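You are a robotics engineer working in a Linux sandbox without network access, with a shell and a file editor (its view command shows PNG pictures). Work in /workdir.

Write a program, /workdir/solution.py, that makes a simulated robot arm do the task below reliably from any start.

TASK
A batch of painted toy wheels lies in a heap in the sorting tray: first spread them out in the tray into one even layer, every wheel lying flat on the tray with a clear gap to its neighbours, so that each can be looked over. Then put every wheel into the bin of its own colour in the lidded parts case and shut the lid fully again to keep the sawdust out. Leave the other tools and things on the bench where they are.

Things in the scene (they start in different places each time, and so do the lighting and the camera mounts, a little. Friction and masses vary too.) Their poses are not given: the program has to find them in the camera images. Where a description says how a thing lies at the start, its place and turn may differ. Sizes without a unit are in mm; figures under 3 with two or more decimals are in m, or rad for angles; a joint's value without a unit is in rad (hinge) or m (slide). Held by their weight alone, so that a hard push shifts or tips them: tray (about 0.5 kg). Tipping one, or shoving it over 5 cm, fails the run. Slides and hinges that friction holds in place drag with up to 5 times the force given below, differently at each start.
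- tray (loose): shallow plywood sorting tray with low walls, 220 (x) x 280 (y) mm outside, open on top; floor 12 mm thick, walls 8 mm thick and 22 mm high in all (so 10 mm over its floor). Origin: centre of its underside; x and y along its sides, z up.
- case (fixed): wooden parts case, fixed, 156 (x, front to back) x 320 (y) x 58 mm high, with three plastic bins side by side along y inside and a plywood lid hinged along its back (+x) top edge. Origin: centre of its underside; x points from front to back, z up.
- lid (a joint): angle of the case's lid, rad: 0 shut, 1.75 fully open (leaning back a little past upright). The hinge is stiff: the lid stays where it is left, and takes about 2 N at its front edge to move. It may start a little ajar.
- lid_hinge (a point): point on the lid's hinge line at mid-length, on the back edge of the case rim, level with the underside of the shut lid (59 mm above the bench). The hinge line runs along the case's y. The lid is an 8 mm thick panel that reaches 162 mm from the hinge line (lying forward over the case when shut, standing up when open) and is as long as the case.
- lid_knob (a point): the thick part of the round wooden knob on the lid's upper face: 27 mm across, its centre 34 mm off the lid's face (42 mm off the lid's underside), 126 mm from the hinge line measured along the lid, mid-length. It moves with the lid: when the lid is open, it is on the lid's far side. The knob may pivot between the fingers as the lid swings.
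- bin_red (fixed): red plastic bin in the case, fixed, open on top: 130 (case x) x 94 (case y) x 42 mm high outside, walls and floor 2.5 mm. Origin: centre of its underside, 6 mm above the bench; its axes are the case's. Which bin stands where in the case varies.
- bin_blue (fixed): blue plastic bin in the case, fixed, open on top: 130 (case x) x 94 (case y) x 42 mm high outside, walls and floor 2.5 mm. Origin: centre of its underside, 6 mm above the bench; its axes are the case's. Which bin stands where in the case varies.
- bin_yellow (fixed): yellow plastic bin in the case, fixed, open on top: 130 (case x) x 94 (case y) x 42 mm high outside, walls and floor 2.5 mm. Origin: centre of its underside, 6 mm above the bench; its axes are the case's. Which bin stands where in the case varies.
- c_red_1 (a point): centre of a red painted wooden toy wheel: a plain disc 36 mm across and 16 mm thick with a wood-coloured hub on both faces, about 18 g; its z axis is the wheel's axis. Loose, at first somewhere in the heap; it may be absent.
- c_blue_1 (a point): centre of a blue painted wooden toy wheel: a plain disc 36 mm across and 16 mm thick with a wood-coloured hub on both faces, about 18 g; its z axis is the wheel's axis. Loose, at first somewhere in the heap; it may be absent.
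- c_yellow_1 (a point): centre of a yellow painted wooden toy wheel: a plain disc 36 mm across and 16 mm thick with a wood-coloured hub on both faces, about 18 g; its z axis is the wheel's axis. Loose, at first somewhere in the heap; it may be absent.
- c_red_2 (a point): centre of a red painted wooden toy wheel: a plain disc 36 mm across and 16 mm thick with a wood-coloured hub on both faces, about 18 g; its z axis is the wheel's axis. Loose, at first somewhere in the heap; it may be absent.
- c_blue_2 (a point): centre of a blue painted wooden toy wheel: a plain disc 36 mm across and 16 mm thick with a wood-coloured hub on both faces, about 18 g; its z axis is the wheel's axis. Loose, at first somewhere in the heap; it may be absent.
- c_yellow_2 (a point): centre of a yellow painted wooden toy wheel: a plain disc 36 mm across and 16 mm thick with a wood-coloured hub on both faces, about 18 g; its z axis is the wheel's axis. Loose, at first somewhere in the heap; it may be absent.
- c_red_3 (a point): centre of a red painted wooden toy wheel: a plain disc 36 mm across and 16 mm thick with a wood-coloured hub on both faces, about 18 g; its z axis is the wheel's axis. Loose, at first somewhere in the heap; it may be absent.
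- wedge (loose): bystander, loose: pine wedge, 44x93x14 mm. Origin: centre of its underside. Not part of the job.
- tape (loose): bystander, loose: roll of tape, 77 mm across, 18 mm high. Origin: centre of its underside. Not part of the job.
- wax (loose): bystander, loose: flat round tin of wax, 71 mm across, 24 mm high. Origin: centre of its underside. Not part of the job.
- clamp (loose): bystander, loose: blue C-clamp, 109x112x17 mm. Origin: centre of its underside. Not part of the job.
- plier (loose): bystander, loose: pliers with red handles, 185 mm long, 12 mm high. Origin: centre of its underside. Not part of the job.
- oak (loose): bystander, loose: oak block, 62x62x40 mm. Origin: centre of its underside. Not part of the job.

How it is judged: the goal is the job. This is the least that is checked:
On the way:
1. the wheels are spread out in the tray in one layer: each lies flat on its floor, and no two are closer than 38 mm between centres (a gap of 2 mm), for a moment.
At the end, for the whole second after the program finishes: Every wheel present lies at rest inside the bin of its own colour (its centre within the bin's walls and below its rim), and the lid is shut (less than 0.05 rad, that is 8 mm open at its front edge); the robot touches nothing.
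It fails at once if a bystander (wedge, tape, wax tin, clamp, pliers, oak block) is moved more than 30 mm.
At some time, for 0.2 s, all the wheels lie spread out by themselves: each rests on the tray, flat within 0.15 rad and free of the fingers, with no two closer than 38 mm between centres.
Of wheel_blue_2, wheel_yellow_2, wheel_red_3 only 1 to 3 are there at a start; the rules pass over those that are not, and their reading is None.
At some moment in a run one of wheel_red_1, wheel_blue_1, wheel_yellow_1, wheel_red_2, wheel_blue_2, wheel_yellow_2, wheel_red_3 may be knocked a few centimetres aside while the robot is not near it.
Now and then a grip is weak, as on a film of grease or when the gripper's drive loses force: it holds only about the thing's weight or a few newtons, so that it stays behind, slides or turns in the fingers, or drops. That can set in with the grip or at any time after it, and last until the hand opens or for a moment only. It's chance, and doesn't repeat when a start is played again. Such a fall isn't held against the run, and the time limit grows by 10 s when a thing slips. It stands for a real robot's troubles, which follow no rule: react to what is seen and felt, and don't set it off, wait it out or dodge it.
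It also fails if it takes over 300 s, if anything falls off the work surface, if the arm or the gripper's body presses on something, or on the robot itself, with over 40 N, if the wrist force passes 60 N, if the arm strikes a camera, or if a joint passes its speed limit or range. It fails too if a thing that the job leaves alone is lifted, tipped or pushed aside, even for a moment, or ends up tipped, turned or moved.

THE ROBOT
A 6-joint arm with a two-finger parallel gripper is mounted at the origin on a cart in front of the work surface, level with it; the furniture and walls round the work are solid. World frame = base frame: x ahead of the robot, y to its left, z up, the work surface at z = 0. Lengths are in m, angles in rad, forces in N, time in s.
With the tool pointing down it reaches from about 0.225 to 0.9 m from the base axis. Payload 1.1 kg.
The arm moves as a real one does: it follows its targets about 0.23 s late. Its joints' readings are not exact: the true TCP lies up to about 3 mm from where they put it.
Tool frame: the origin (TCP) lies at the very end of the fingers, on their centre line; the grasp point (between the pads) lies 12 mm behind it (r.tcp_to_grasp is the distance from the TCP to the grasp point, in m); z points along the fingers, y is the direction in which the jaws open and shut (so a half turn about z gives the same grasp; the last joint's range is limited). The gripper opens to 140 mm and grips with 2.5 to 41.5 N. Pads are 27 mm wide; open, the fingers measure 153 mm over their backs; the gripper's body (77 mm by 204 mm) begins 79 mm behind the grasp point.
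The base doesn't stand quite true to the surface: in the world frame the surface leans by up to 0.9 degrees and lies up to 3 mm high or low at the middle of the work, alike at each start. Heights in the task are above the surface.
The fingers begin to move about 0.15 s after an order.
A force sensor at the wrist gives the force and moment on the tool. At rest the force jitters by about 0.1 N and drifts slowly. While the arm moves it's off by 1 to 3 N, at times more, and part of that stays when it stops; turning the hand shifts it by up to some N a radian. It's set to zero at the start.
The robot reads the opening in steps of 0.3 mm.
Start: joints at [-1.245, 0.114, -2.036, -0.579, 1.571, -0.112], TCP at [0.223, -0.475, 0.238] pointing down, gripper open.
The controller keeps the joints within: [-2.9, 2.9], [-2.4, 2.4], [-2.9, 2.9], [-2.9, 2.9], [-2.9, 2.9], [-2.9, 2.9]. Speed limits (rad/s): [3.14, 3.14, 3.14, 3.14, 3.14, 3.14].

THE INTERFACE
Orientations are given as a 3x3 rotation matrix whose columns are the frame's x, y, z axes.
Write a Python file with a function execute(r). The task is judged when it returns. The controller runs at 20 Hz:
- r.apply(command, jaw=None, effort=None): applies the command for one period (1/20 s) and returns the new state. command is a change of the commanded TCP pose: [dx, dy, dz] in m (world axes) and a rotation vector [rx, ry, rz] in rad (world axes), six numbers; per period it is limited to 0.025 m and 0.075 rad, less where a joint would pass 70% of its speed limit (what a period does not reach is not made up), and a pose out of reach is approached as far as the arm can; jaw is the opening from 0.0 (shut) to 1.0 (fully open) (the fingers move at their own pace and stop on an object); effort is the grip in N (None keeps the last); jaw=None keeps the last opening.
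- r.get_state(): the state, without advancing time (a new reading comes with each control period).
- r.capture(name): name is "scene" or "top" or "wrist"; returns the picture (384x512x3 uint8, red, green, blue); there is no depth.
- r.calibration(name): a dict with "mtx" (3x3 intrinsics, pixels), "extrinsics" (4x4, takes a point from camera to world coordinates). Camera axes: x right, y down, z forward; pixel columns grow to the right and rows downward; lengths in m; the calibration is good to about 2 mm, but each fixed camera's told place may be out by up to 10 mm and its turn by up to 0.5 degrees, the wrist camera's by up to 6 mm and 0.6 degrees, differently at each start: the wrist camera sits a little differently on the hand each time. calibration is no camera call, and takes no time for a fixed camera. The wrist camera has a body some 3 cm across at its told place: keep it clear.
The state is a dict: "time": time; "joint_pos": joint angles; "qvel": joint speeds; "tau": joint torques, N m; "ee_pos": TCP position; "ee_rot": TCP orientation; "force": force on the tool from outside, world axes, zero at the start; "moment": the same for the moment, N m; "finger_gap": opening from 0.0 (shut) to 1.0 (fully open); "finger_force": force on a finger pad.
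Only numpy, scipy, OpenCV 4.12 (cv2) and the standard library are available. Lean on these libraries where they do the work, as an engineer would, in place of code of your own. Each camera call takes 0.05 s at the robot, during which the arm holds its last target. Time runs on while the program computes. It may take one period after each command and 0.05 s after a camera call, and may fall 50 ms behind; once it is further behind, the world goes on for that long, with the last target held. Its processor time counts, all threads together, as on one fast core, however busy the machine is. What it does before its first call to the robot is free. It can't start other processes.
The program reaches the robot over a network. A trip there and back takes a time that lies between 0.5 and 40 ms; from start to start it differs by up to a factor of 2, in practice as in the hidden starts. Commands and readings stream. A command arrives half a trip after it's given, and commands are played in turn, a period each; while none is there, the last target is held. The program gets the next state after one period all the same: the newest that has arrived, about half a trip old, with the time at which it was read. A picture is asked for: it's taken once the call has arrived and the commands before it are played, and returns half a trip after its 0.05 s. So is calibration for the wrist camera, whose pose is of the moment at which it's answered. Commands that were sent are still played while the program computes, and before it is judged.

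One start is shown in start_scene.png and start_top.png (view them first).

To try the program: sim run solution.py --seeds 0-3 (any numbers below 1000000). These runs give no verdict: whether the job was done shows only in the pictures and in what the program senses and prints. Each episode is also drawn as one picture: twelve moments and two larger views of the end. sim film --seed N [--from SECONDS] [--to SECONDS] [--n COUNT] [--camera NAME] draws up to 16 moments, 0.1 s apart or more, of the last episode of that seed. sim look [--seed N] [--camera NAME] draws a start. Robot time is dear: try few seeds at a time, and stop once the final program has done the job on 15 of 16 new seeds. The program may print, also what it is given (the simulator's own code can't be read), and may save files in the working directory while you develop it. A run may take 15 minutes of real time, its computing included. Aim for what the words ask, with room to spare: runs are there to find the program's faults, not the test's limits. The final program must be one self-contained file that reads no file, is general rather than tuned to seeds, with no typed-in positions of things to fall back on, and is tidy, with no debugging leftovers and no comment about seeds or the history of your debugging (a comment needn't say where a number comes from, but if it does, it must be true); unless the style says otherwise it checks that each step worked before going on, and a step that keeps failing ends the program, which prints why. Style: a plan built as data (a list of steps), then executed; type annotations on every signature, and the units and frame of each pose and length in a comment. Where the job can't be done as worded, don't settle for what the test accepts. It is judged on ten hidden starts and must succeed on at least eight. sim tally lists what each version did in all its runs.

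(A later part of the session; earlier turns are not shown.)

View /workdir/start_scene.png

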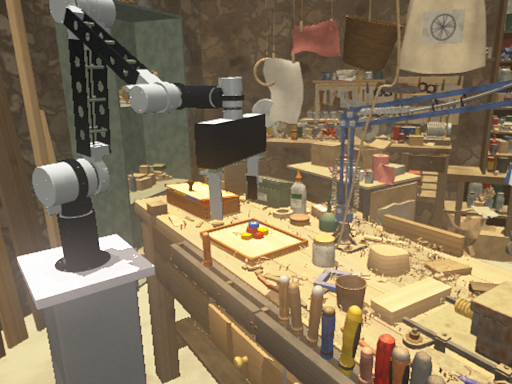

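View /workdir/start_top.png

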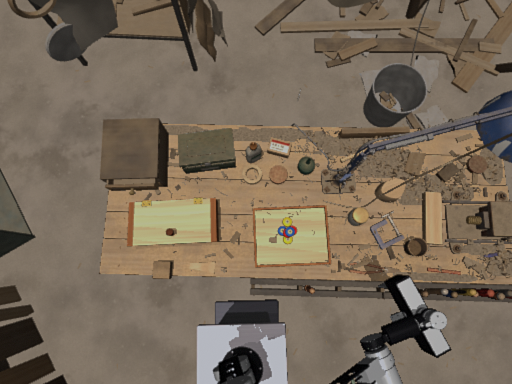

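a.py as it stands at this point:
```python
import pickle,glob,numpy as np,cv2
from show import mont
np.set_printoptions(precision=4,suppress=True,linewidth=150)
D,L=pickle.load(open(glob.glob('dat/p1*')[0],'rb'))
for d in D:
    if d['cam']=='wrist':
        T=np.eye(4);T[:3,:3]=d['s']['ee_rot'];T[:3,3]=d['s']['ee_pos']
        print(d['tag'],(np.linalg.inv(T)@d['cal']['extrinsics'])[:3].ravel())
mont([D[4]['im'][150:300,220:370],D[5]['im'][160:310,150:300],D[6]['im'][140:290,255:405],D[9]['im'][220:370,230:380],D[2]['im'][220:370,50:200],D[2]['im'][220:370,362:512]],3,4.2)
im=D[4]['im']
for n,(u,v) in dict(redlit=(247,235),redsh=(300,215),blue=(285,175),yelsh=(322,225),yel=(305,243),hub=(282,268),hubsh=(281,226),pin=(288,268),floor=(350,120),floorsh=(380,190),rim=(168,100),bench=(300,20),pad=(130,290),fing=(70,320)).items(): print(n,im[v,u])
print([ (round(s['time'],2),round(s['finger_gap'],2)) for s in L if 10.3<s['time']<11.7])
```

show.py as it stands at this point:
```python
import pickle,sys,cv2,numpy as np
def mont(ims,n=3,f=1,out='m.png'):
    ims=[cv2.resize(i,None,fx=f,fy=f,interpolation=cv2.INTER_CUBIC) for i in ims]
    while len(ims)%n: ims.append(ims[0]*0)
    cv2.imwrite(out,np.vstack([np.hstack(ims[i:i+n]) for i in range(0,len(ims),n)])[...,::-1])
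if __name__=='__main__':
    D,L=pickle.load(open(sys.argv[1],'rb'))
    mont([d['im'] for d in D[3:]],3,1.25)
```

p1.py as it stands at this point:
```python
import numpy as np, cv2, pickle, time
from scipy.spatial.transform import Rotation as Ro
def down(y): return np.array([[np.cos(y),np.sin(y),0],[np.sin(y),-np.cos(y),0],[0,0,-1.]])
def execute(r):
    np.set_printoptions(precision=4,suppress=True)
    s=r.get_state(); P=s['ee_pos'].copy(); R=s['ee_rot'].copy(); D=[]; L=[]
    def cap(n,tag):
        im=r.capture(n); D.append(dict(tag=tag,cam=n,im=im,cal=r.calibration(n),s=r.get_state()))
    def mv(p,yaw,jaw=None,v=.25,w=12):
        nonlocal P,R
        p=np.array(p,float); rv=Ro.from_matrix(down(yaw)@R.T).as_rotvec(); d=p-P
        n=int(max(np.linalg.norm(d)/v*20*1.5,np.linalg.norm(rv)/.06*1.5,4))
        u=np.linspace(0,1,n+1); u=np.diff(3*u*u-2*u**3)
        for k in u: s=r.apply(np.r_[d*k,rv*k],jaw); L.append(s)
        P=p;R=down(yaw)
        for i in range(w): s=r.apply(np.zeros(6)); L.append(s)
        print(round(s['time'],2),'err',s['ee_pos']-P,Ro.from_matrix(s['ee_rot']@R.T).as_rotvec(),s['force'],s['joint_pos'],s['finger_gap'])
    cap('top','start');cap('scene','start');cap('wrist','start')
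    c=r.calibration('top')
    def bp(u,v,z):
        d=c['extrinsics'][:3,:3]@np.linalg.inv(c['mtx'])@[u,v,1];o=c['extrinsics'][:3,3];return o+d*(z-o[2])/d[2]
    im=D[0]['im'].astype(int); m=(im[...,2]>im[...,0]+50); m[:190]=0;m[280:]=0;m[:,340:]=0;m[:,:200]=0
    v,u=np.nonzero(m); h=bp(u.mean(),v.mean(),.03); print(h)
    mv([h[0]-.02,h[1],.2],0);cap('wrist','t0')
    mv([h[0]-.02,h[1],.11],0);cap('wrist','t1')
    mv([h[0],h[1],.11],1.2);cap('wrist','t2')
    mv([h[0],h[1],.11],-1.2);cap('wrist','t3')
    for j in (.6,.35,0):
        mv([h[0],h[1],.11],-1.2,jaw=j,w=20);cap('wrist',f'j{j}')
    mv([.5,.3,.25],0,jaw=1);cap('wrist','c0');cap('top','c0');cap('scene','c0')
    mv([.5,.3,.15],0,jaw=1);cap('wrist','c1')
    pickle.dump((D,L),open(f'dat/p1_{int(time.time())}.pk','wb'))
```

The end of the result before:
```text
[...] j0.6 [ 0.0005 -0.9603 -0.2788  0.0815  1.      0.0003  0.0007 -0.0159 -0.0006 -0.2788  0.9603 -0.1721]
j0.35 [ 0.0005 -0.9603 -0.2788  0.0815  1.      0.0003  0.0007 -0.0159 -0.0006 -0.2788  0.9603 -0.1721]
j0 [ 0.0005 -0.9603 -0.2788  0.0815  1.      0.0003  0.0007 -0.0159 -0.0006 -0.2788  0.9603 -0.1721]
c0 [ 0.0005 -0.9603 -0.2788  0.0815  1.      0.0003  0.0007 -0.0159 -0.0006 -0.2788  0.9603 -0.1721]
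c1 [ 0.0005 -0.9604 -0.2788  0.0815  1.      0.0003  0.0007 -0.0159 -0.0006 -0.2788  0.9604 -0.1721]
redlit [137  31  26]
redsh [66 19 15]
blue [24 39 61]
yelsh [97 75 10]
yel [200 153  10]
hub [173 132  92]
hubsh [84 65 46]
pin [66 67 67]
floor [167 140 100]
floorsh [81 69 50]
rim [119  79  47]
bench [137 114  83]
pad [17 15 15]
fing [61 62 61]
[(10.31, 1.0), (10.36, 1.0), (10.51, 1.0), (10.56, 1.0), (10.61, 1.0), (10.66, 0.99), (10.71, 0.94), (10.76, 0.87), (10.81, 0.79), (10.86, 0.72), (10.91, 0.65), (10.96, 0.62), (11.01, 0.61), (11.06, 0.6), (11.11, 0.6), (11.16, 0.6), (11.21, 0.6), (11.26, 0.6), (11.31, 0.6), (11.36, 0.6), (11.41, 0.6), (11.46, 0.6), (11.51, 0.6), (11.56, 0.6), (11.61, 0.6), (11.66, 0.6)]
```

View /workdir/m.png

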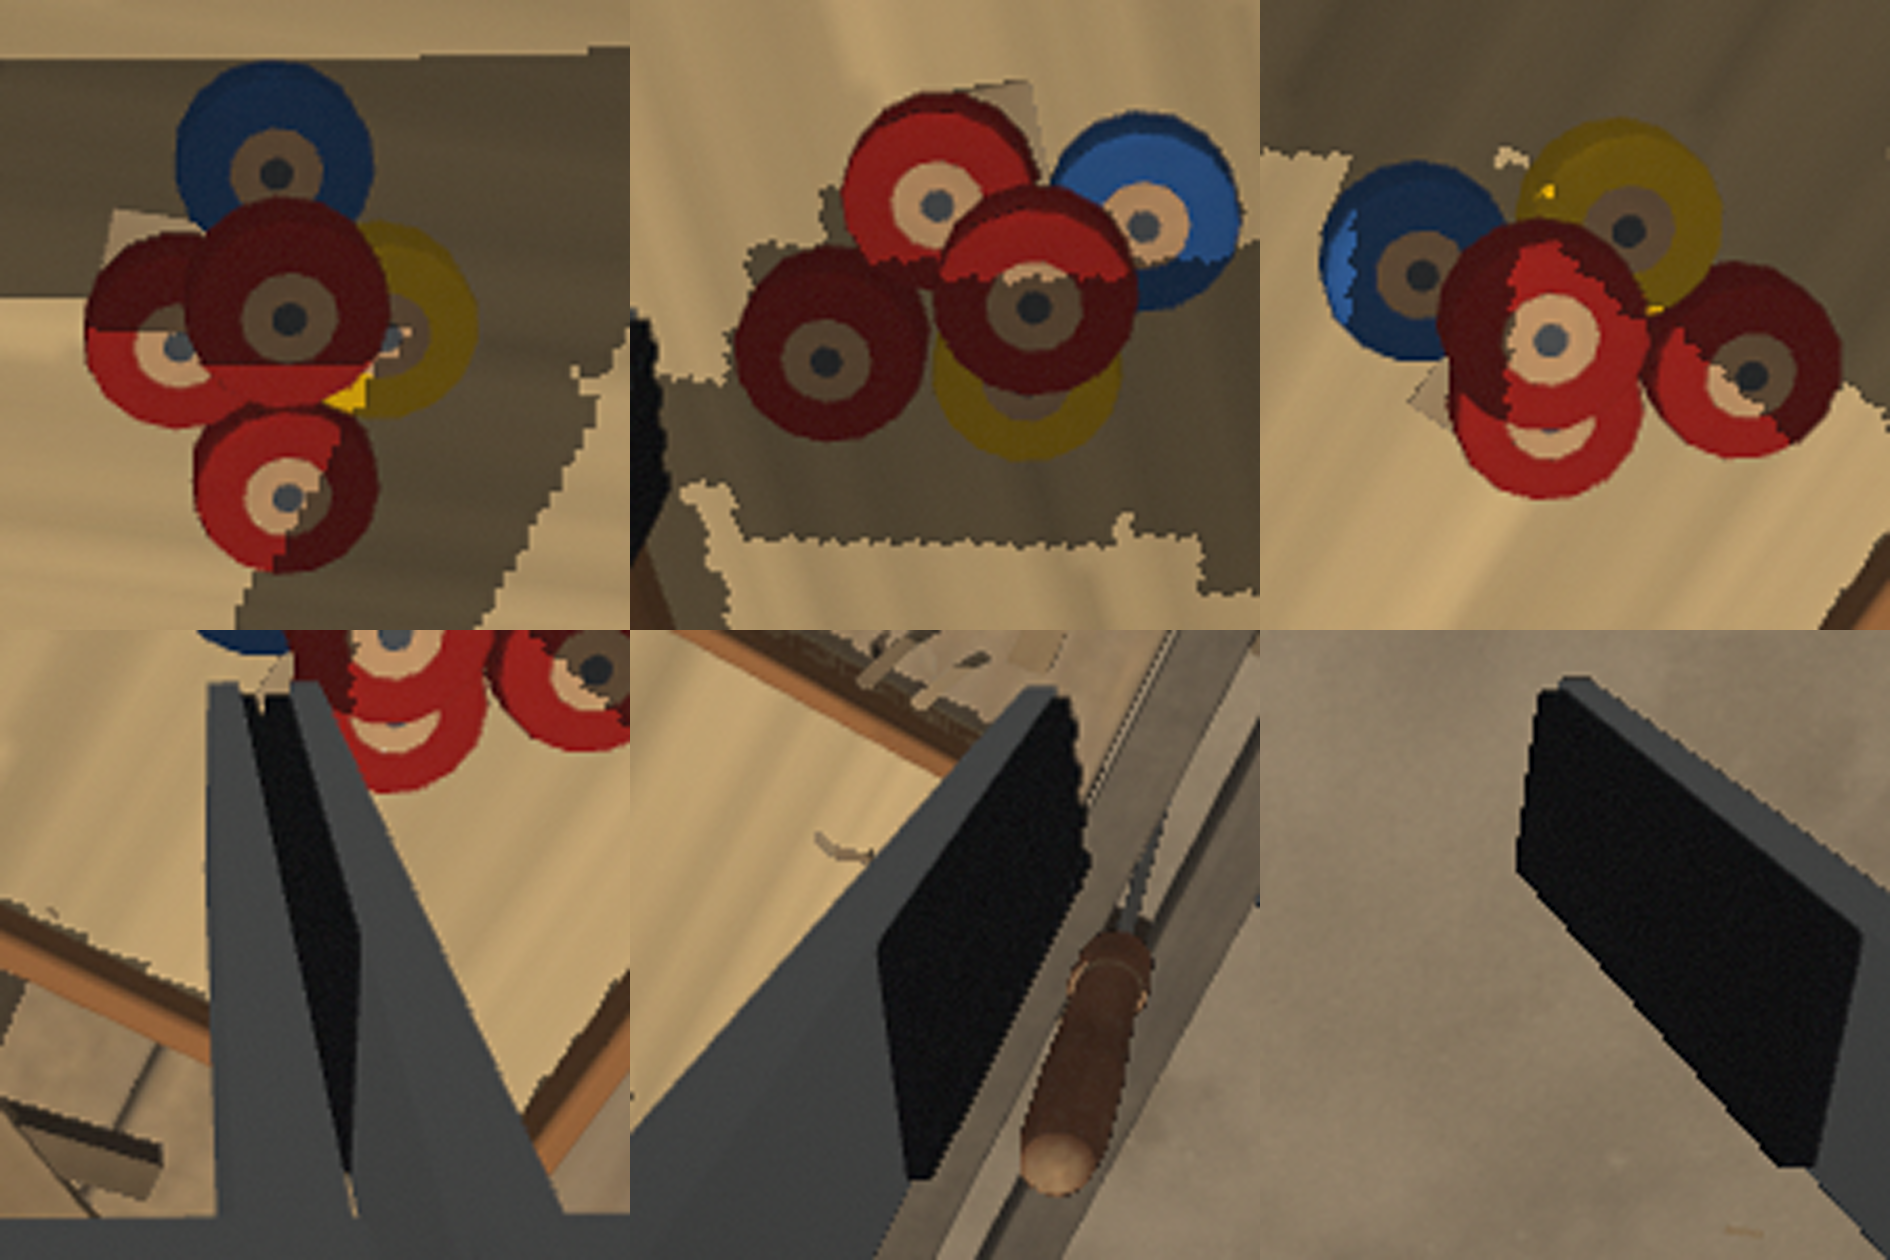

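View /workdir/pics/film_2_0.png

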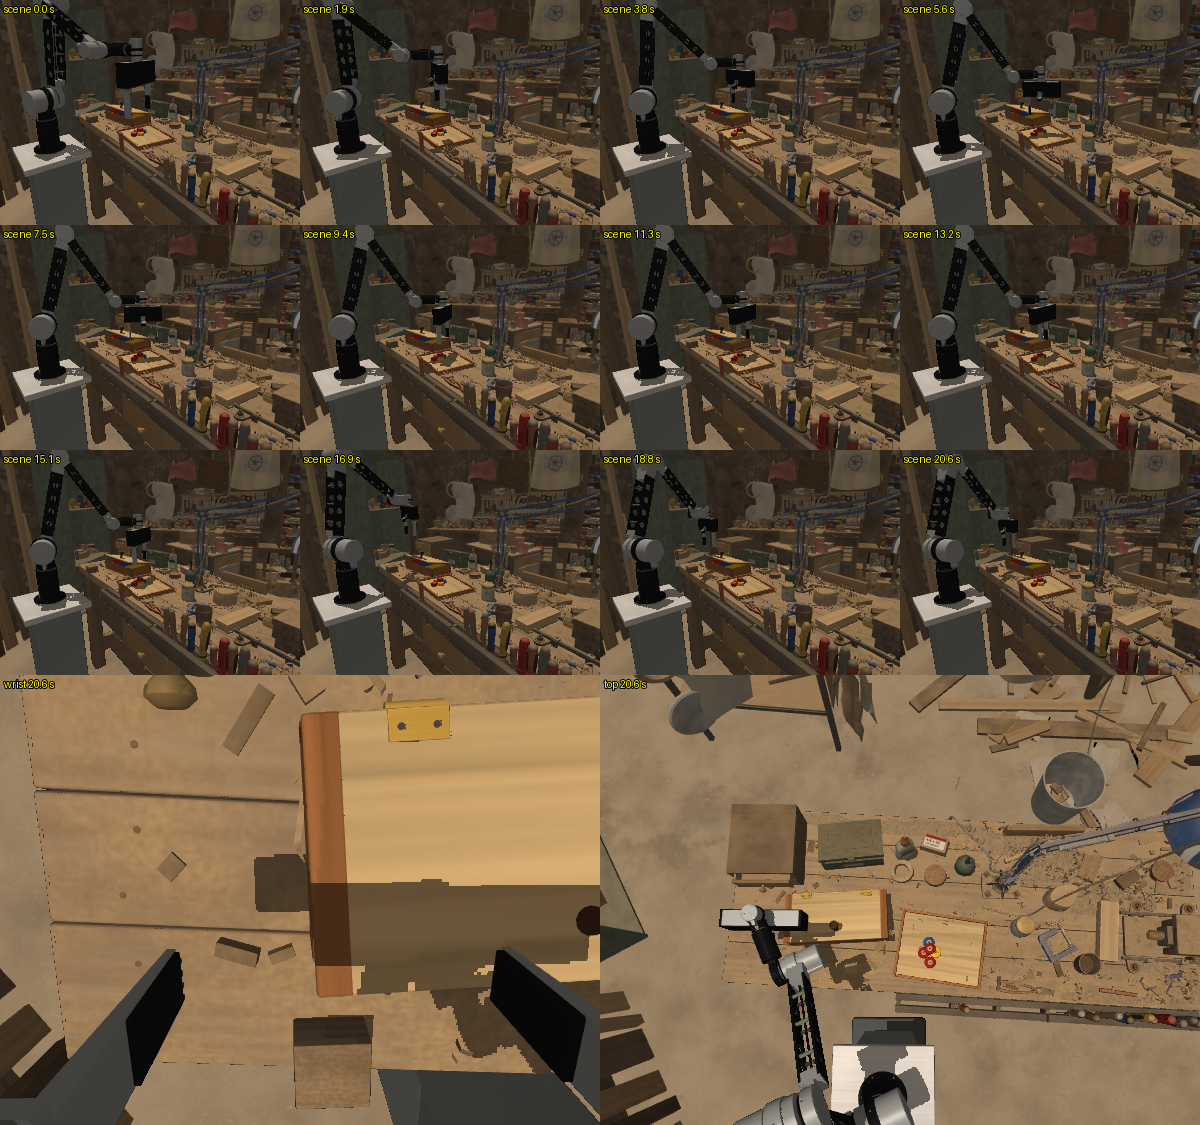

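```bash
cd /workdir; for s in 7 8 9 10 11 12; do sim look --seed $s --camera top; done >/dev/null; ls pics; cat > a.py <<'E'
import pickle,glob,numpy as np,cv2
from show import mont
D,L=pickle.load(open(glob.glob('dat/p1*')[0],'rb'))
ims=[D[0]['im']]+[cv2.imread(f'pics/look_{i}.png')[...,::-1] for i in (3,4,6,7,8,9,10,11,12)]
o=[]
for im in ims:
    c=im[150:290,90:390]; l=np.log(c.astype(np.float32)+4); a=l[...,0]-l[...,1]; b=l[...,1]-l[...,2]
    g=lambda x:np.repeat(np.clip((x-np.median(x))*500+100,0,255).astype(np.uint8)[...,None],3,2)
    o+=[np.ascontiguousarray(c),g(a),g(b)]
mont(o,6,1.1)
E
python3 a.py
```

View /workdir/m.png

```text
film_2_0.png
look_1.png
look_10.png
look_11.png
look_12.png
look_2.png
look_3.png
look_4.png
look_5.png
look_6.png
look_7.png
look_8.png
look_9.png
```

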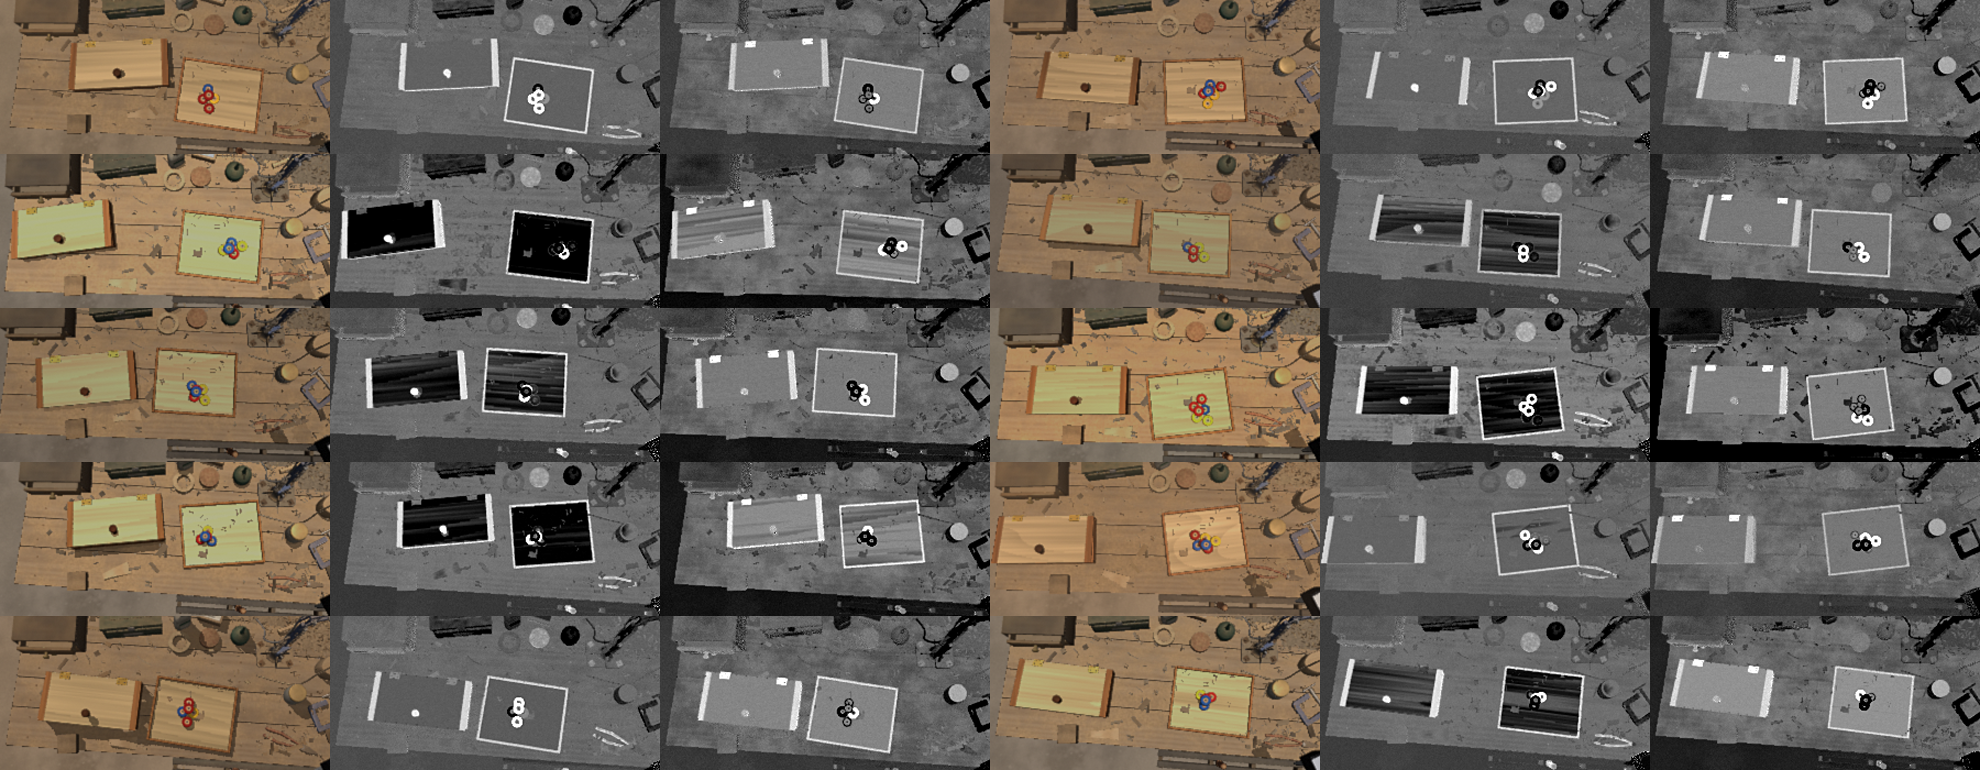

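```bash
cd /workdir; cat > coarse.py <<'E'
import numpy as np, cv2
def chroma(im):
    l=np.log(im.astype(np.float32)+2); return l[...,0]-l[...,1], l[...,1]-l[...,2]
def proj(cal,P):
    T=cal['extrinsics']; q=(P-T[:3,3])@T[:3,:3]@cal['mtx'].T; return q[...,:2]/q[...,2:]
def find(im,cal,z,tmpl):
    a,_=chroma(im); st=.004
    X,Y=np.meshgrid(np.arange(.2,.9,st),np.arange(-.7,.7,st),indexing='ij')
    uv=proj(cal,np.stack([X,Y,X*0+z],-1)).astype(np.float32)
    o=cv2.remap(a,uv[...,0],uv[...,1],cv2.INTER_LINEAR); o=np.clip(o-np.median(o),0,.15)
    g=np.arange(-55,56)*st; x,y=np.meshgrid(g,g,indexing='ij'); best=(-1,)
    for t in np.arange(-.5,.5,.025):
        k=tmpl(x*np.cos(t)+y*np.sin(t),-x*np.sin(t)+y*np.cos(t)).astype(np.float32)
        k=np.where(k>0,k/(k>0).sum(),k/(k<0).sum()).astype(np.float32)
        s=cv2.filter2D(o,-1,k)/.15; i=np.unravel_index(s.argmax(),s.shape)
        best=max(best,(s[i],X[i],Y[i],t))
    return best
def tray_t(x,y):
    d=np.maximum(abs(x)-.106,abs(y)-.136); return np.where(abs(d)<.004,1,np.where((abs(d)>.008)&(abs(d)<.02),-1,0))
def lid_t(x,y):
    d=np.maximum(abs(x)-.078,abs(abs(y)-.151)-.009); d=np.minimum(d,np.hypot(x+.045,y)-.012)
    return np.where(d<0,1,np.where((d>.008)&(d<.025),-1,0))
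if __name__=='__main__':
    import pickle,glob,time
    D,L=pickle.load(open(glob.glob('dat/p1*')[0],'rb'))
    for im in [D[0]['im']]+[cv2.imread(f'pics/look_{i}.png')[...,::-1] for i in range(1,13)]:
        t=time.time();print(np.round(find(im,D[0]['cal'],.022,tray_t),3),np.round(find(im,D[0]['cal'],.075,lid_t),3),time.time()-t)
E
python3 coarse.py
python3 - <<'E'
s=open('/workdir/p1.py').read()
c=open('/workdir/coarse.py').read().split("if __name__")[0]
h=s.split("    c=r.calibration('top')")[0]
open('/workdir/p2.py','w').write(c+h+'''    T=find(D[0]['im'],D[0]['cal'],.022,tray_t);C=find(D[0]['im'],D[0]['cal'],.075,lid_t);print(T,C)
    D[0]['T']=T;D[0]['C']=C
    mv([T[1]-.02,T[2]-.12,.22],0,w=9);cap('wrist','t0')
    mv([T[1]-.02,T[2]-.04,.15],0,w=9);cap('wrist','t1')
    mv([T[1]-.02,T[2]+.04,.15],0,w=9);cap('wrist','t2')
    mv([T[1]-.02,T[2]+.04,.25],0,w=0)
    mv([C[1]-.0,C[2]-.04,.25],C[3],w=9);cap('wrist','c0')
    mv([C[1]-.0,C[2]+.04,.25],C[3],w=9);cap('wrist','c1')
    mv([C[1]-.06,C[2],.18],C[3],w=9);cap('wrist','c2')
    pickle.dump((D,L),open(f'dat/p2_{time.time():.3f}.pk','wb'))
''')
E
```

```text
[ 0.882  0.456 -0.18  -0.15 ] [0.865 0.56  0.152 0.025] 0.21492314338684082
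[ 0.793  0.54  -0.072  0.075] [ 0.791  0.528  0.324 -0.05 ] 0.2014322280883789
[ 0.771  0.532 -0.112 -0.1  ] [ 0.822  0.52   0.232 -0.1  ] 0.20390701293945312
[ 0.831  0.472 -0.164  0.025] [ 0.855  0.516  0.216 -0.1  ] 0.2034459114074707
[ 0.686  0.468 -0.184 -0.125] [0.704 0.528 0.344 0.075] 0.2008497714996338
[ 0.616  0.456 -0.16  -0.05 ] [ 0.621  0.516  0.188 -0.125] 0.20255255699157715
[ 0.733  0.48  -0.116 -0.05 ] [ 0.73   0.556  0.208 -0.1  ] 0.2037346363067627
[ 0.764  0.528 -0.1   -0.075] [0.756 0.532 0.26  0.075] 0.20311903953552246
[ 0.584  0.456 -0.116  0.1  ] [ 0.558  0.5    0.256 -0.025] 0.20349526405334473
[ 0.692  0.536 -0.188  0.075] [0.642 0.588 0.168 0.   ] 0.2083442211151123
[ 0.736  0.516 -0.168  0.125] [ 0.832  0.516  0.364 -0.025] 0.21323823928833008
[ 0.924  0.448 -0.092 -0.15 ] [ 0.902  0.488  0.244 -0.125] 0.21319961547851562
[ 0.703  0.488 -0.188 -0.125] [ 0.768  0.532  0.304 -0.125] 0.21233749389648438
```

```bash
cd /workdir; sim run p2.py --seeds 4,9,11 | grep -v err; cat > a.py <<'E'
import pickle,glob,numpy as np,cv2
from show import mont
o=[]
for f in sorted(glob.glob('dat/p2*')):
    D,L=pickle.load(open(f,'rb')); o+=[D[i]['im'] for i in (3,5,6,8)]
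mont(o,4,1)
E
python3 a.py
```

View /workdir/m.png

```text
seed 4: ran (12.15 s, 0.24 s of it while the program computed)
  peaks (forces smoothed over 0.04 s; joint_speed as a share of its limit): {'wrist_N': 0.86, 'joint_speed': 0.22}
  printed:
    (np.float32(0.6978497), np.float64(0.46000000000000024), np.float64(-0.1999999999999995), np.float64(-0.1499999999999997)) (np.float32(0.738483), np.float64(0.5400000000000003), np.float64(0.32000000000000095), np.float64(0.05000000000000049))
seed 9: ran (11.56 s, 0.25 s of it while the program computed)
  peaks (forces smoothed over 0.04 s; joint_speed as a share of its limit): {'wrist_N': 0.87, 'joint_speed': 0.19}
  printed:
    (np.float32(0.7205906), np.float64(0.5320000000000003), np.float64(-0.1839999999999995), np.float64(0.07500000000000051)) (np.float32(0.6904954), np.float64(0.5680000000000003), np.float64(0.17600000000000082), np.float64(0.07500000000000051))
seed 11: ran (11.37 s, 0.25 s of it while the program computed)
  peaks (forces smoothed over 0.04 s; joint_speed as a share of its limit): {'wrist_N': 0.85, 'joint_speed': 0.24}
  printed:
    (np.float32(0.9152957), np.float64(0.44400000000000023), np.float64(-0.10399999999999943), np.float64(-0.1499999999999997)) (np.float32(0.8954783), np.float64(0.47600000000000026), np.float64(0.23200000000000087), np.float64(-0.09999999999999964))
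seed 4 drawn, picture: /workdir/pics/film_5_4.png
seed 9 drawn, picture: /workdir/pics/film_5_9.png
seed 11 drawn, picture: /workdir/pics/film_5_11.png
3 run
```

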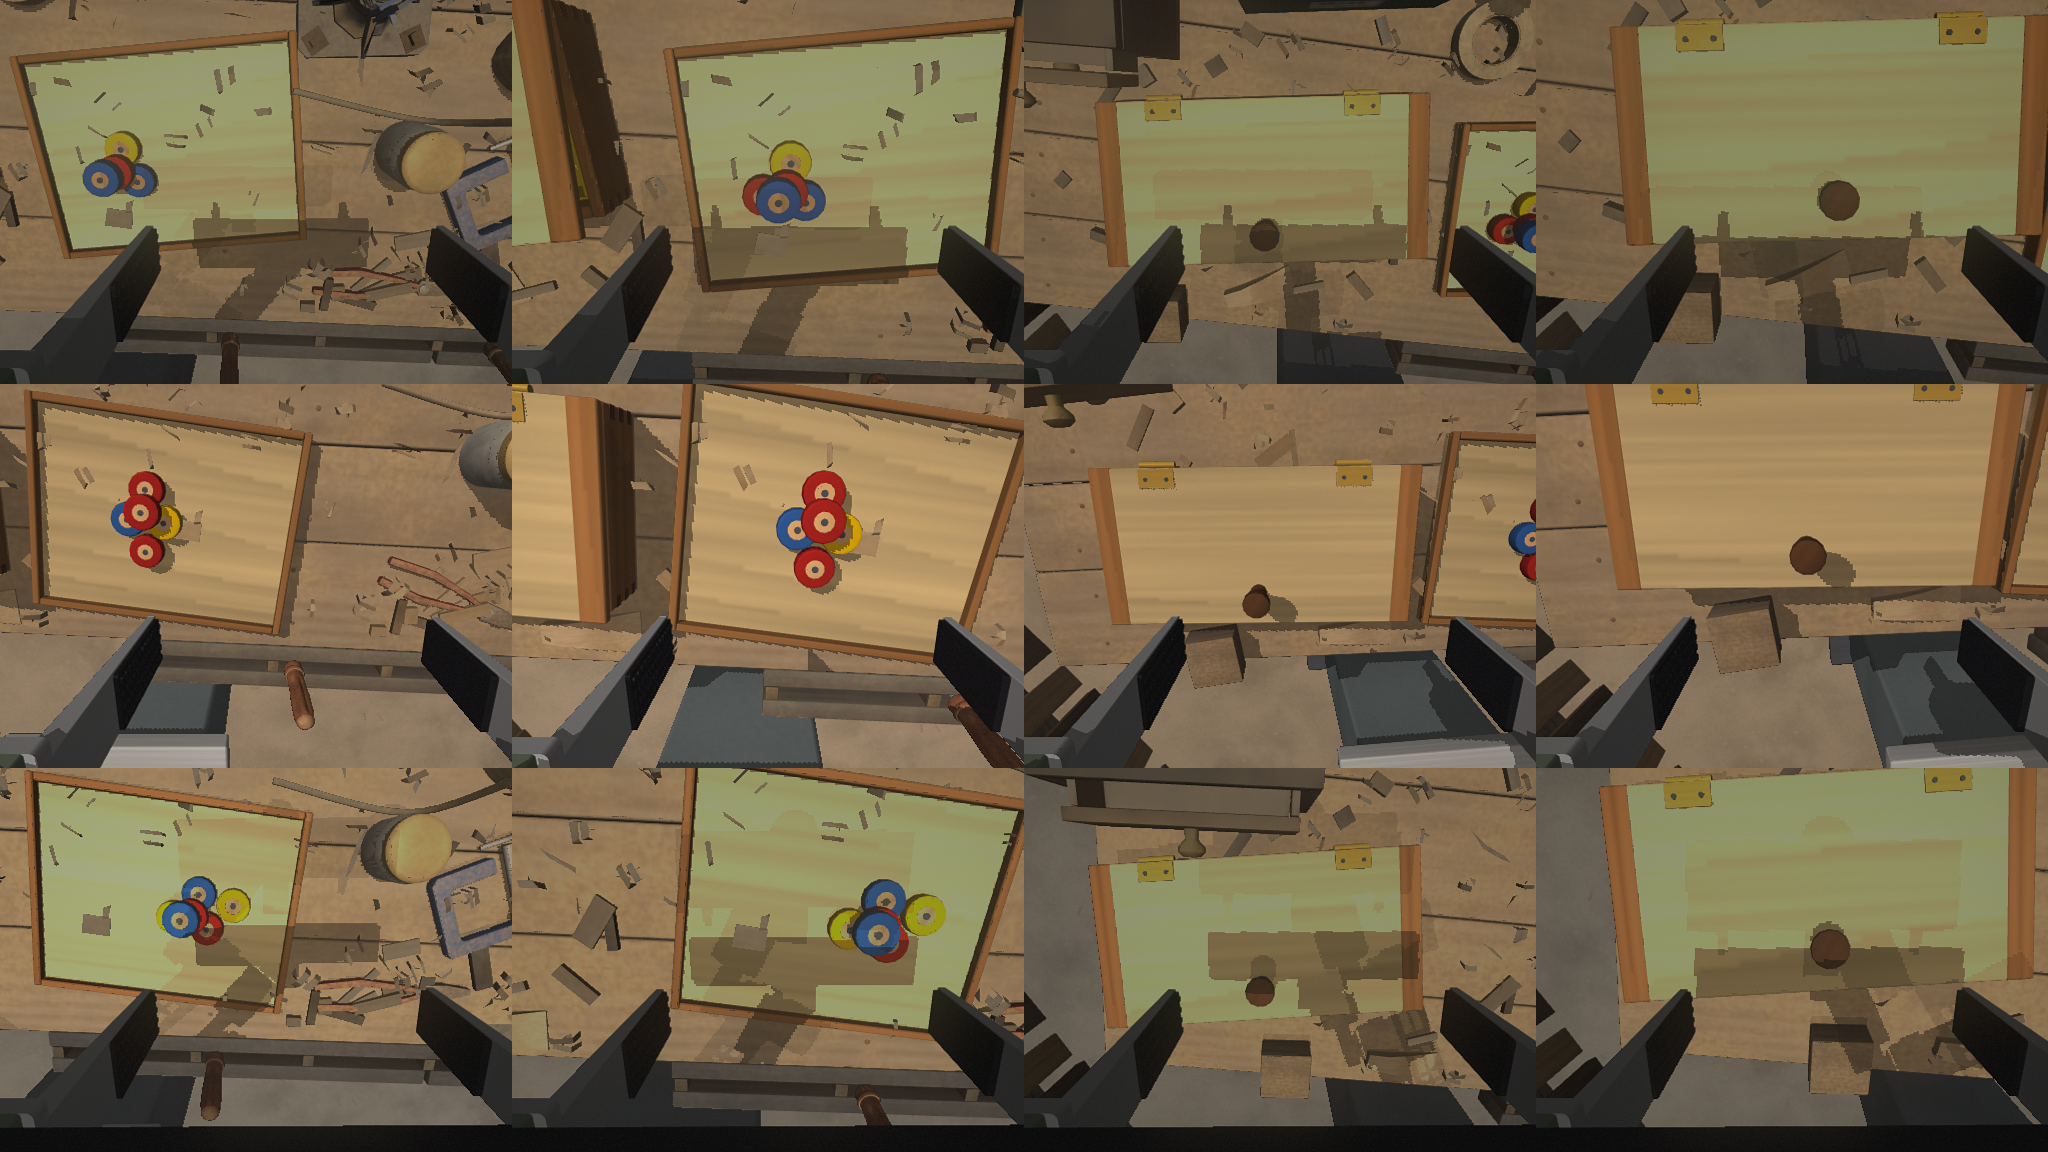

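```bash
cd /workdir; cat > a.py <<'E'
import pickle,glob,numpy as np,cv2
from show import mont
np.set_printoptions(precision=4,suppress=True,linewidth=150)
o=[]
for f in sorted(glob.glob('dat/p[12]*')):
    D,L=pickle.load(open(f,'rb')); d=D[4]
    T=np.eye(4);T[:3,:3]=d['s']['ee_rot'];T[:3,3]=d['s']['ee_pos'];H=np.linalg.inv(T)@d['cal']['extrinsics'];K=d['cal']['mtx']
    print(H[:3].ravel(),K[0,0],K[:2,2])
    im=(255*(d['im']/255)**.5).astype(np.uint8); im=cv2.resize(im,None,fx=3,fy=3,interpolation=cv2.INTER_CUBIC)
    for s in(-1,1):
        P=np.array([[x,s*.07,z] for x,z in((.0135,0),(-.0135,0),(-.0135,-.037),(.0135,-.037))])
        q=(P-H[:3,3])@H[:3,:3]@K.T;q=q[:,:2]/q[:,2:]
        cv2.polylines(im,[np.round(q*3+1).astype(int)],True,(0,255,0))
    o+=[im[630:1110,150:630],im[630:1110,1056:1536]]
mont(o,4,1)
E
python3 a.py
```

View /workdir/m.png

```text
[ 0.0005 -0.9604 -0.2788  0.0815  1.      0.0003  0.0007 -0.0159 -0.0006 -0.2788  0.9604 -0.1721] 357.5555538848761 [258.372  190.6199]
[ 0.0005 -0.9603 -0.2788  0.0815  1.      0.0003  0.0007 -0.0159 -0.0006 -0.2788  0.9603 -0.1721] 357.5555538848761 [258.372  190.6199]
[ 0.0005 -0.9604 -0.2788  0.0815  1.      0.0003  0.0007 -0.0159 -0.0006 -0.2788  0.9604 -0.1721] 357.5555538848761 [258.372  190.6199]
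[ 0.0005 -0.9603 -0.2788  0.0815  1.      0.0003  0.0007 -0.0159 -0.0006 -0.2788  0.9603 -0.1721] 357.5555538848761 [258.372  190.6199]
```

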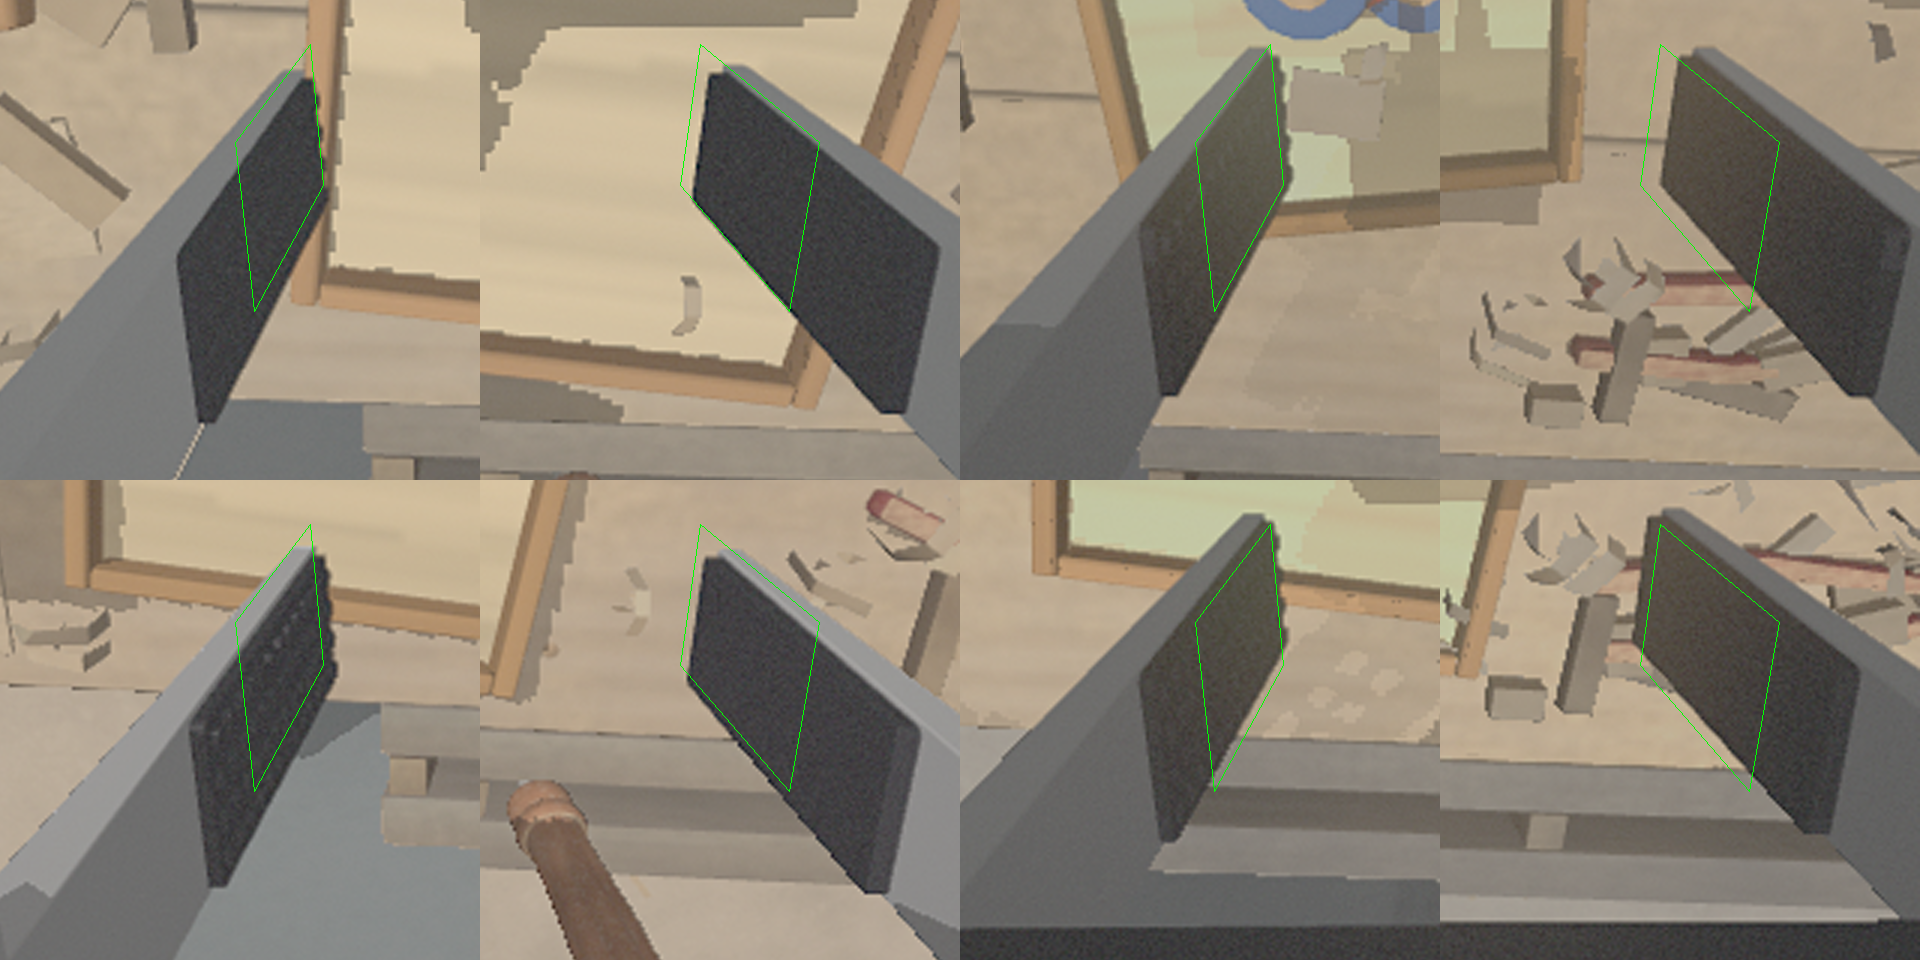

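```bash
cd /workdir; cat > a.py <<'E'
import pickle,glob,numpy as np,cv2
from show import mont
from scipy.optimize import least_squares
from scipy.spatial.transform import Rotation as Ro
np.set_printoptions(precision=4,suppress=True,linewidth=150)
V=[]
for k,f in enumerate(sorted(glob.glob('dat/p[12]*'))):
    D,L=pickle.load(open(f,'rb'))
    for d in D[3:9]:
        if d['cam']=='wrist': V.append((k,d['s']['finger_gap']*.07,d['im']))
d=D[4];T=np.eye(4);T[:3,:3]=d['s']['ee_rot'];T[:3,3]=d['s']['ee_pos'];H=np.linalg.inv(T)@d['cal']['extrinsics'];K=d['cal']['mtx']
def pr(P,c):
    q=(P-H[:3,3]-c[:3])@(Ro.from_rotvec(c[3:]).as_matrix()@H[:3,:3])@K.T;return q[:,:2]/q[:,2:]
def model(g,h):
    w,L,yi,yb=g; A=[];B=[];C=[]
    for s in(-1,1):
        i,b=s*(h+yi),s*(h+yb)
        for a_,b_ in(((w,i,0),(-w,i,0)),((-w,i,0),(-w,i,-L)),((w,b,0),(w,b,-L)),((w,b,-L),(-w,b,-L))):
            for t in np.linspace(.12,.88,12): A.append(np.array(a_)*(1-t)+np.array(b_)*t);B.append(np.array(b_)-a_);C.append([0,i,-L/2])
    return np.array(A),np.array(B),np.array(C)
x=np.r_[.0135,.06,0,.002,np.zeros(24)]
for reach in(14,10,6,3,3):
    M=[]
    for k,h,im in V:
        c=x[4+6*k:10+6*k];A,B,C=model(x[:4],h);u=pr(A,c);t=pr(A+B*.01,c)-u;n=t[:,::-1]*[1,-1];n/=np.linalg.norm(n,axis=1)[:,None]
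        n*=np.sign(((pr(C,c)-u)*n).sum(1))[:,None]
        f=cv2.GaussianBlur(-np.log(im.max(2).astype(np.float32).clip(0,60)+10),(0,0),.7)
        s=np.arange(-reach,reach+.1,.25);q=(u[:,None]+s[:,None]*n[:,None]).astype(np.float32)
        p=cv2.remap(f,q[...,0],q[...,1],1);g=p[:,6:]-p[:,:-6];j=g.argmax(1)
        M.append((u+n*s[j+3][:,None],n,g.max(1)>.15))
    def res(x):
        r=[(((pr(model(x[:4],h)[0],x[4+6*k:10+6*k])-m)*n).sum(1))[ok]/.5 for (k,h,im),(m,n,ok) in zip(V,M)]
        return np.concatenate(r+[x[4:]/np.tile([.003]*3+[.005]*3,4)])
    o=least_squares(res,x,loss='soft_l1',x_scale=.001);x=o.x;print(x[:4],np.median(abs(o.fun))*.5)
print(x[4:].reshape(4,6)*[1e3,1e3,1e3,57,57,57])
E
python3 a.py
```

```text
[0.0131 0.0575 0.001  0.0022] 0.1974388236402591
[0.0131 0.0575 0.001  0.0022] 0.21244527049048054
[0.0131 0.0575 0.001  0.0022] 0.2346061326525194
[0.0131 0.0574 0.0009 0.0022] 0.24022907239620453
[0.0131 0.0574 0.001  0.0023] 0.23682309680475533
[[ 3.6078 -3.0636  0.4879 -0.5689  0.037   0.112 ]
 [ 1.0039 -2.7268  0.8176 -0.0446 -0.3821 -0.1071]
 [ 5.2154 -1.0626 -3.315   0.3811 -0.0049 -0.1838]
 [-1.0312 -0.8548 -5.9703 -0.3749  0.1141  0.1846]]
```

```bash
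cd /workdir; cat > a.py <<'E'
import pickle,glob,numpy as np,cv2
from show import mont
from coarse import *
D,L=pickle.load(open(glob.glob('dat/p1*')[0],'rb'))
s=[d for d in D if d['tag']=='c0' and d['cam']=='scene'][0]; t=D[0]
a=cv2.resize(s['im'][100:330,130:430],None,fx=3.3,fy=3.3,interpolation=2);b=cv2.resize(t['im'][100:330,90:390],None,fx=3.3,fy=3.3,interpolation=2)
def bp(c,u,v,z):
    d=c['extrinsics'][:3,:3]@np.linalg.inv(c['mtx'])@[u,v,1];o=c['extrinsics'][:3,3];return o+d*(z-o[2])/d[2]
for x in np.arange(.3,.91,.1):
  for y in np.arange(-.6,.61,.1):
    u=(proj(t['cal'],np.array([x,y,0]))-[90,100]+.5)*3.3; cv2.circle(b,tuple(u.astype(int)),2,(0,255,0),-1); cv2.putText(b,f'{x:.1f},{y:.1f}',tuple(u.astype(int)),0,.35,(255,255,255))
H=[]
for f in sorted(glob.glob('dat/p[12]*')):
    D,L=pickle.load(open(f,'rb')); h=0
    for d in D[3:]:
        if d['cam']=='wrist':
            A,B=chroma(cv2.GaussianBlur(d['im'],(0,0),.5)); m=d['im'].max(2)>35; h=h+np.histogram2d(B[m],A[m],bins=240,range=[[-1,3],[-1.5,2.5]])[0]
    h=np.repeat((np.log1p(h)*35).clip(0,255).astype(np.uint8)[...,None],3,2);h=cv2.resize(h,(495,495))
    for k in np.arange(0,4,.5): i=int(k/4*495);h[i,:,2]=160+95*(k==1);h[:,i,2]=160+95*(k==1.5)
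    H.append(h)
cv2.imwrite('m.png',np.vstack([np.hstack([a,b]),np.hstack(H)])[...,::-1])
E
python3 a.py
```

View /workdir/m.png

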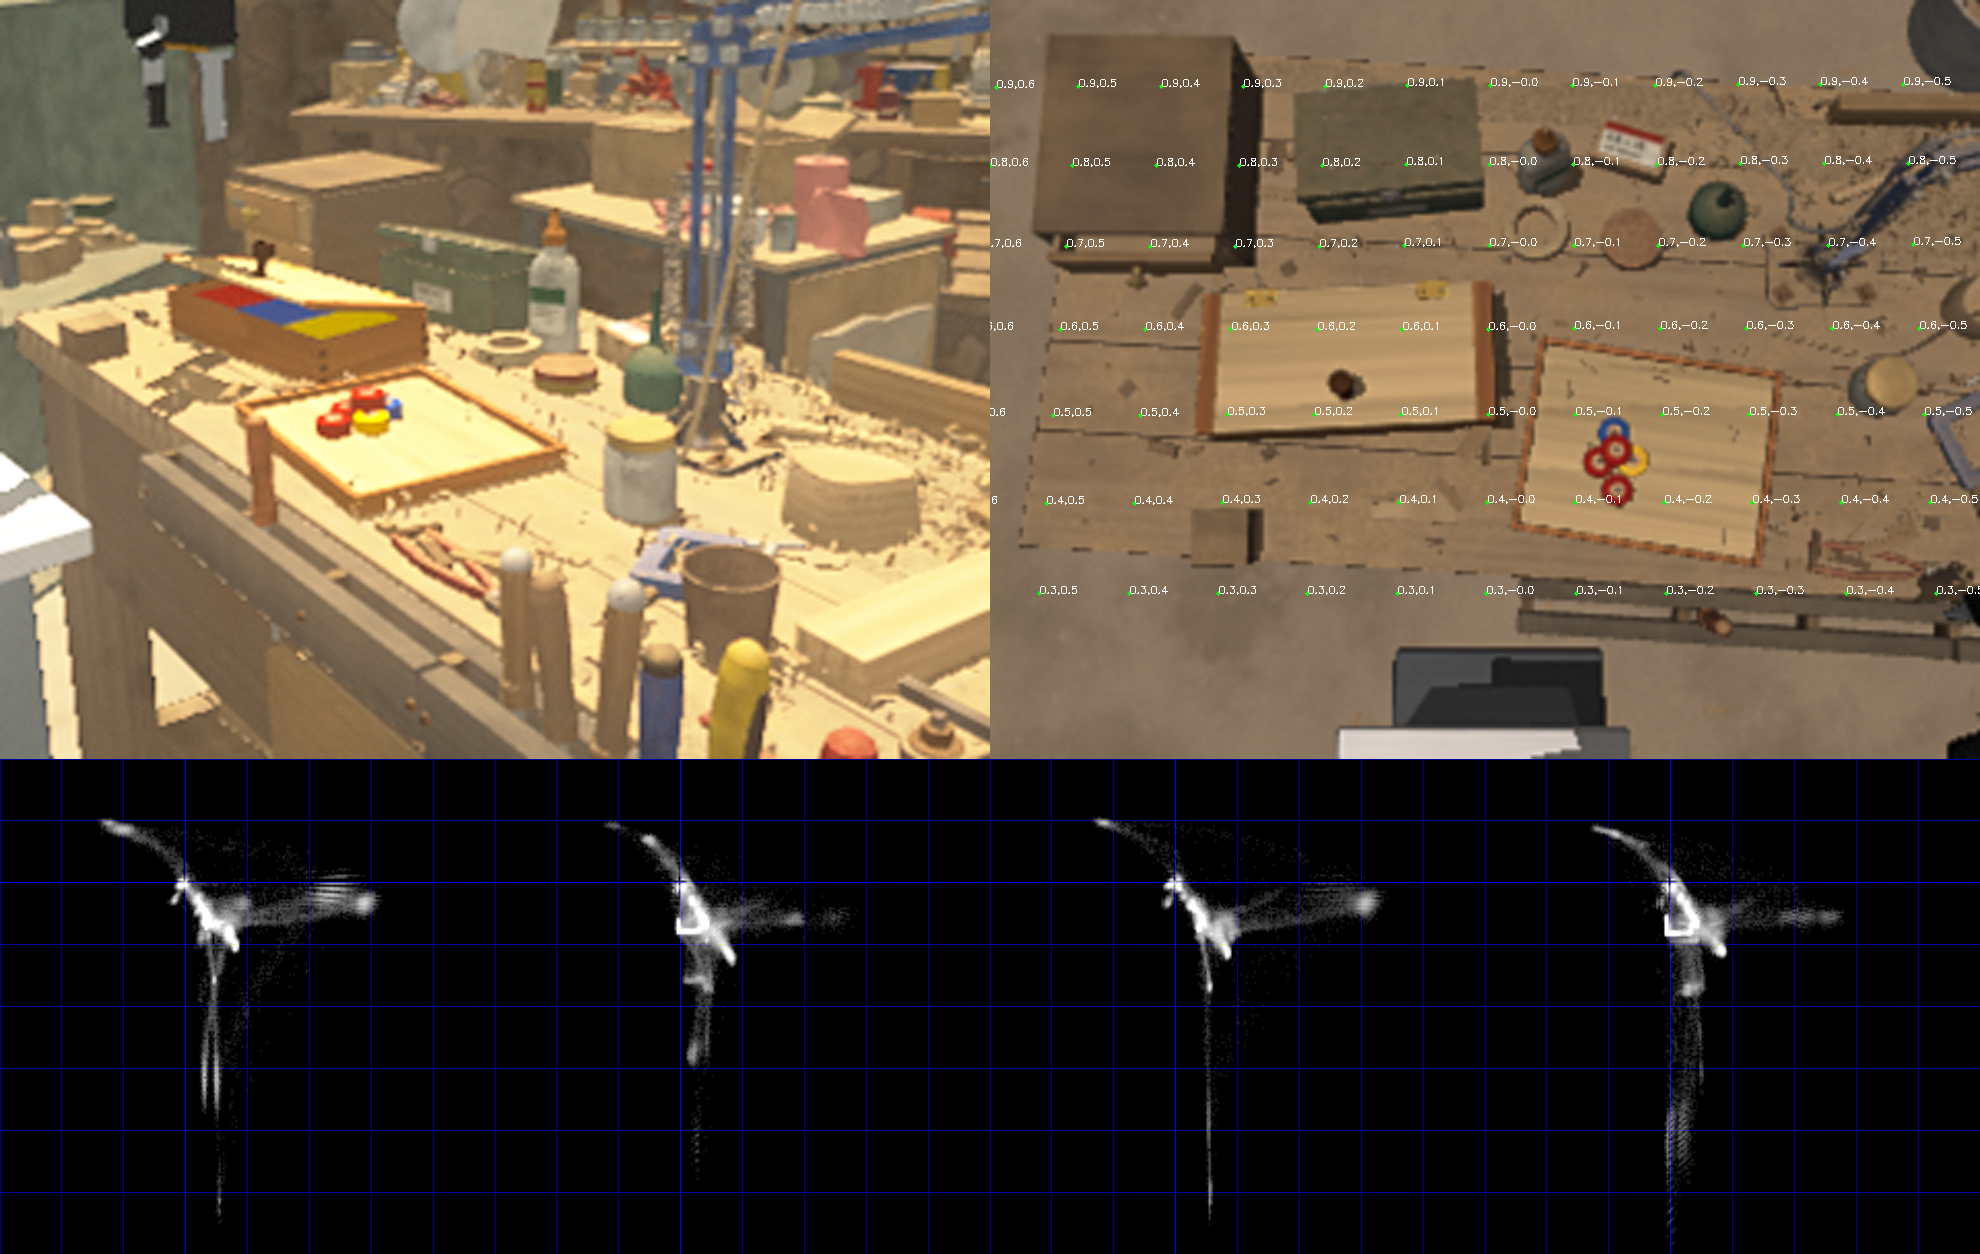

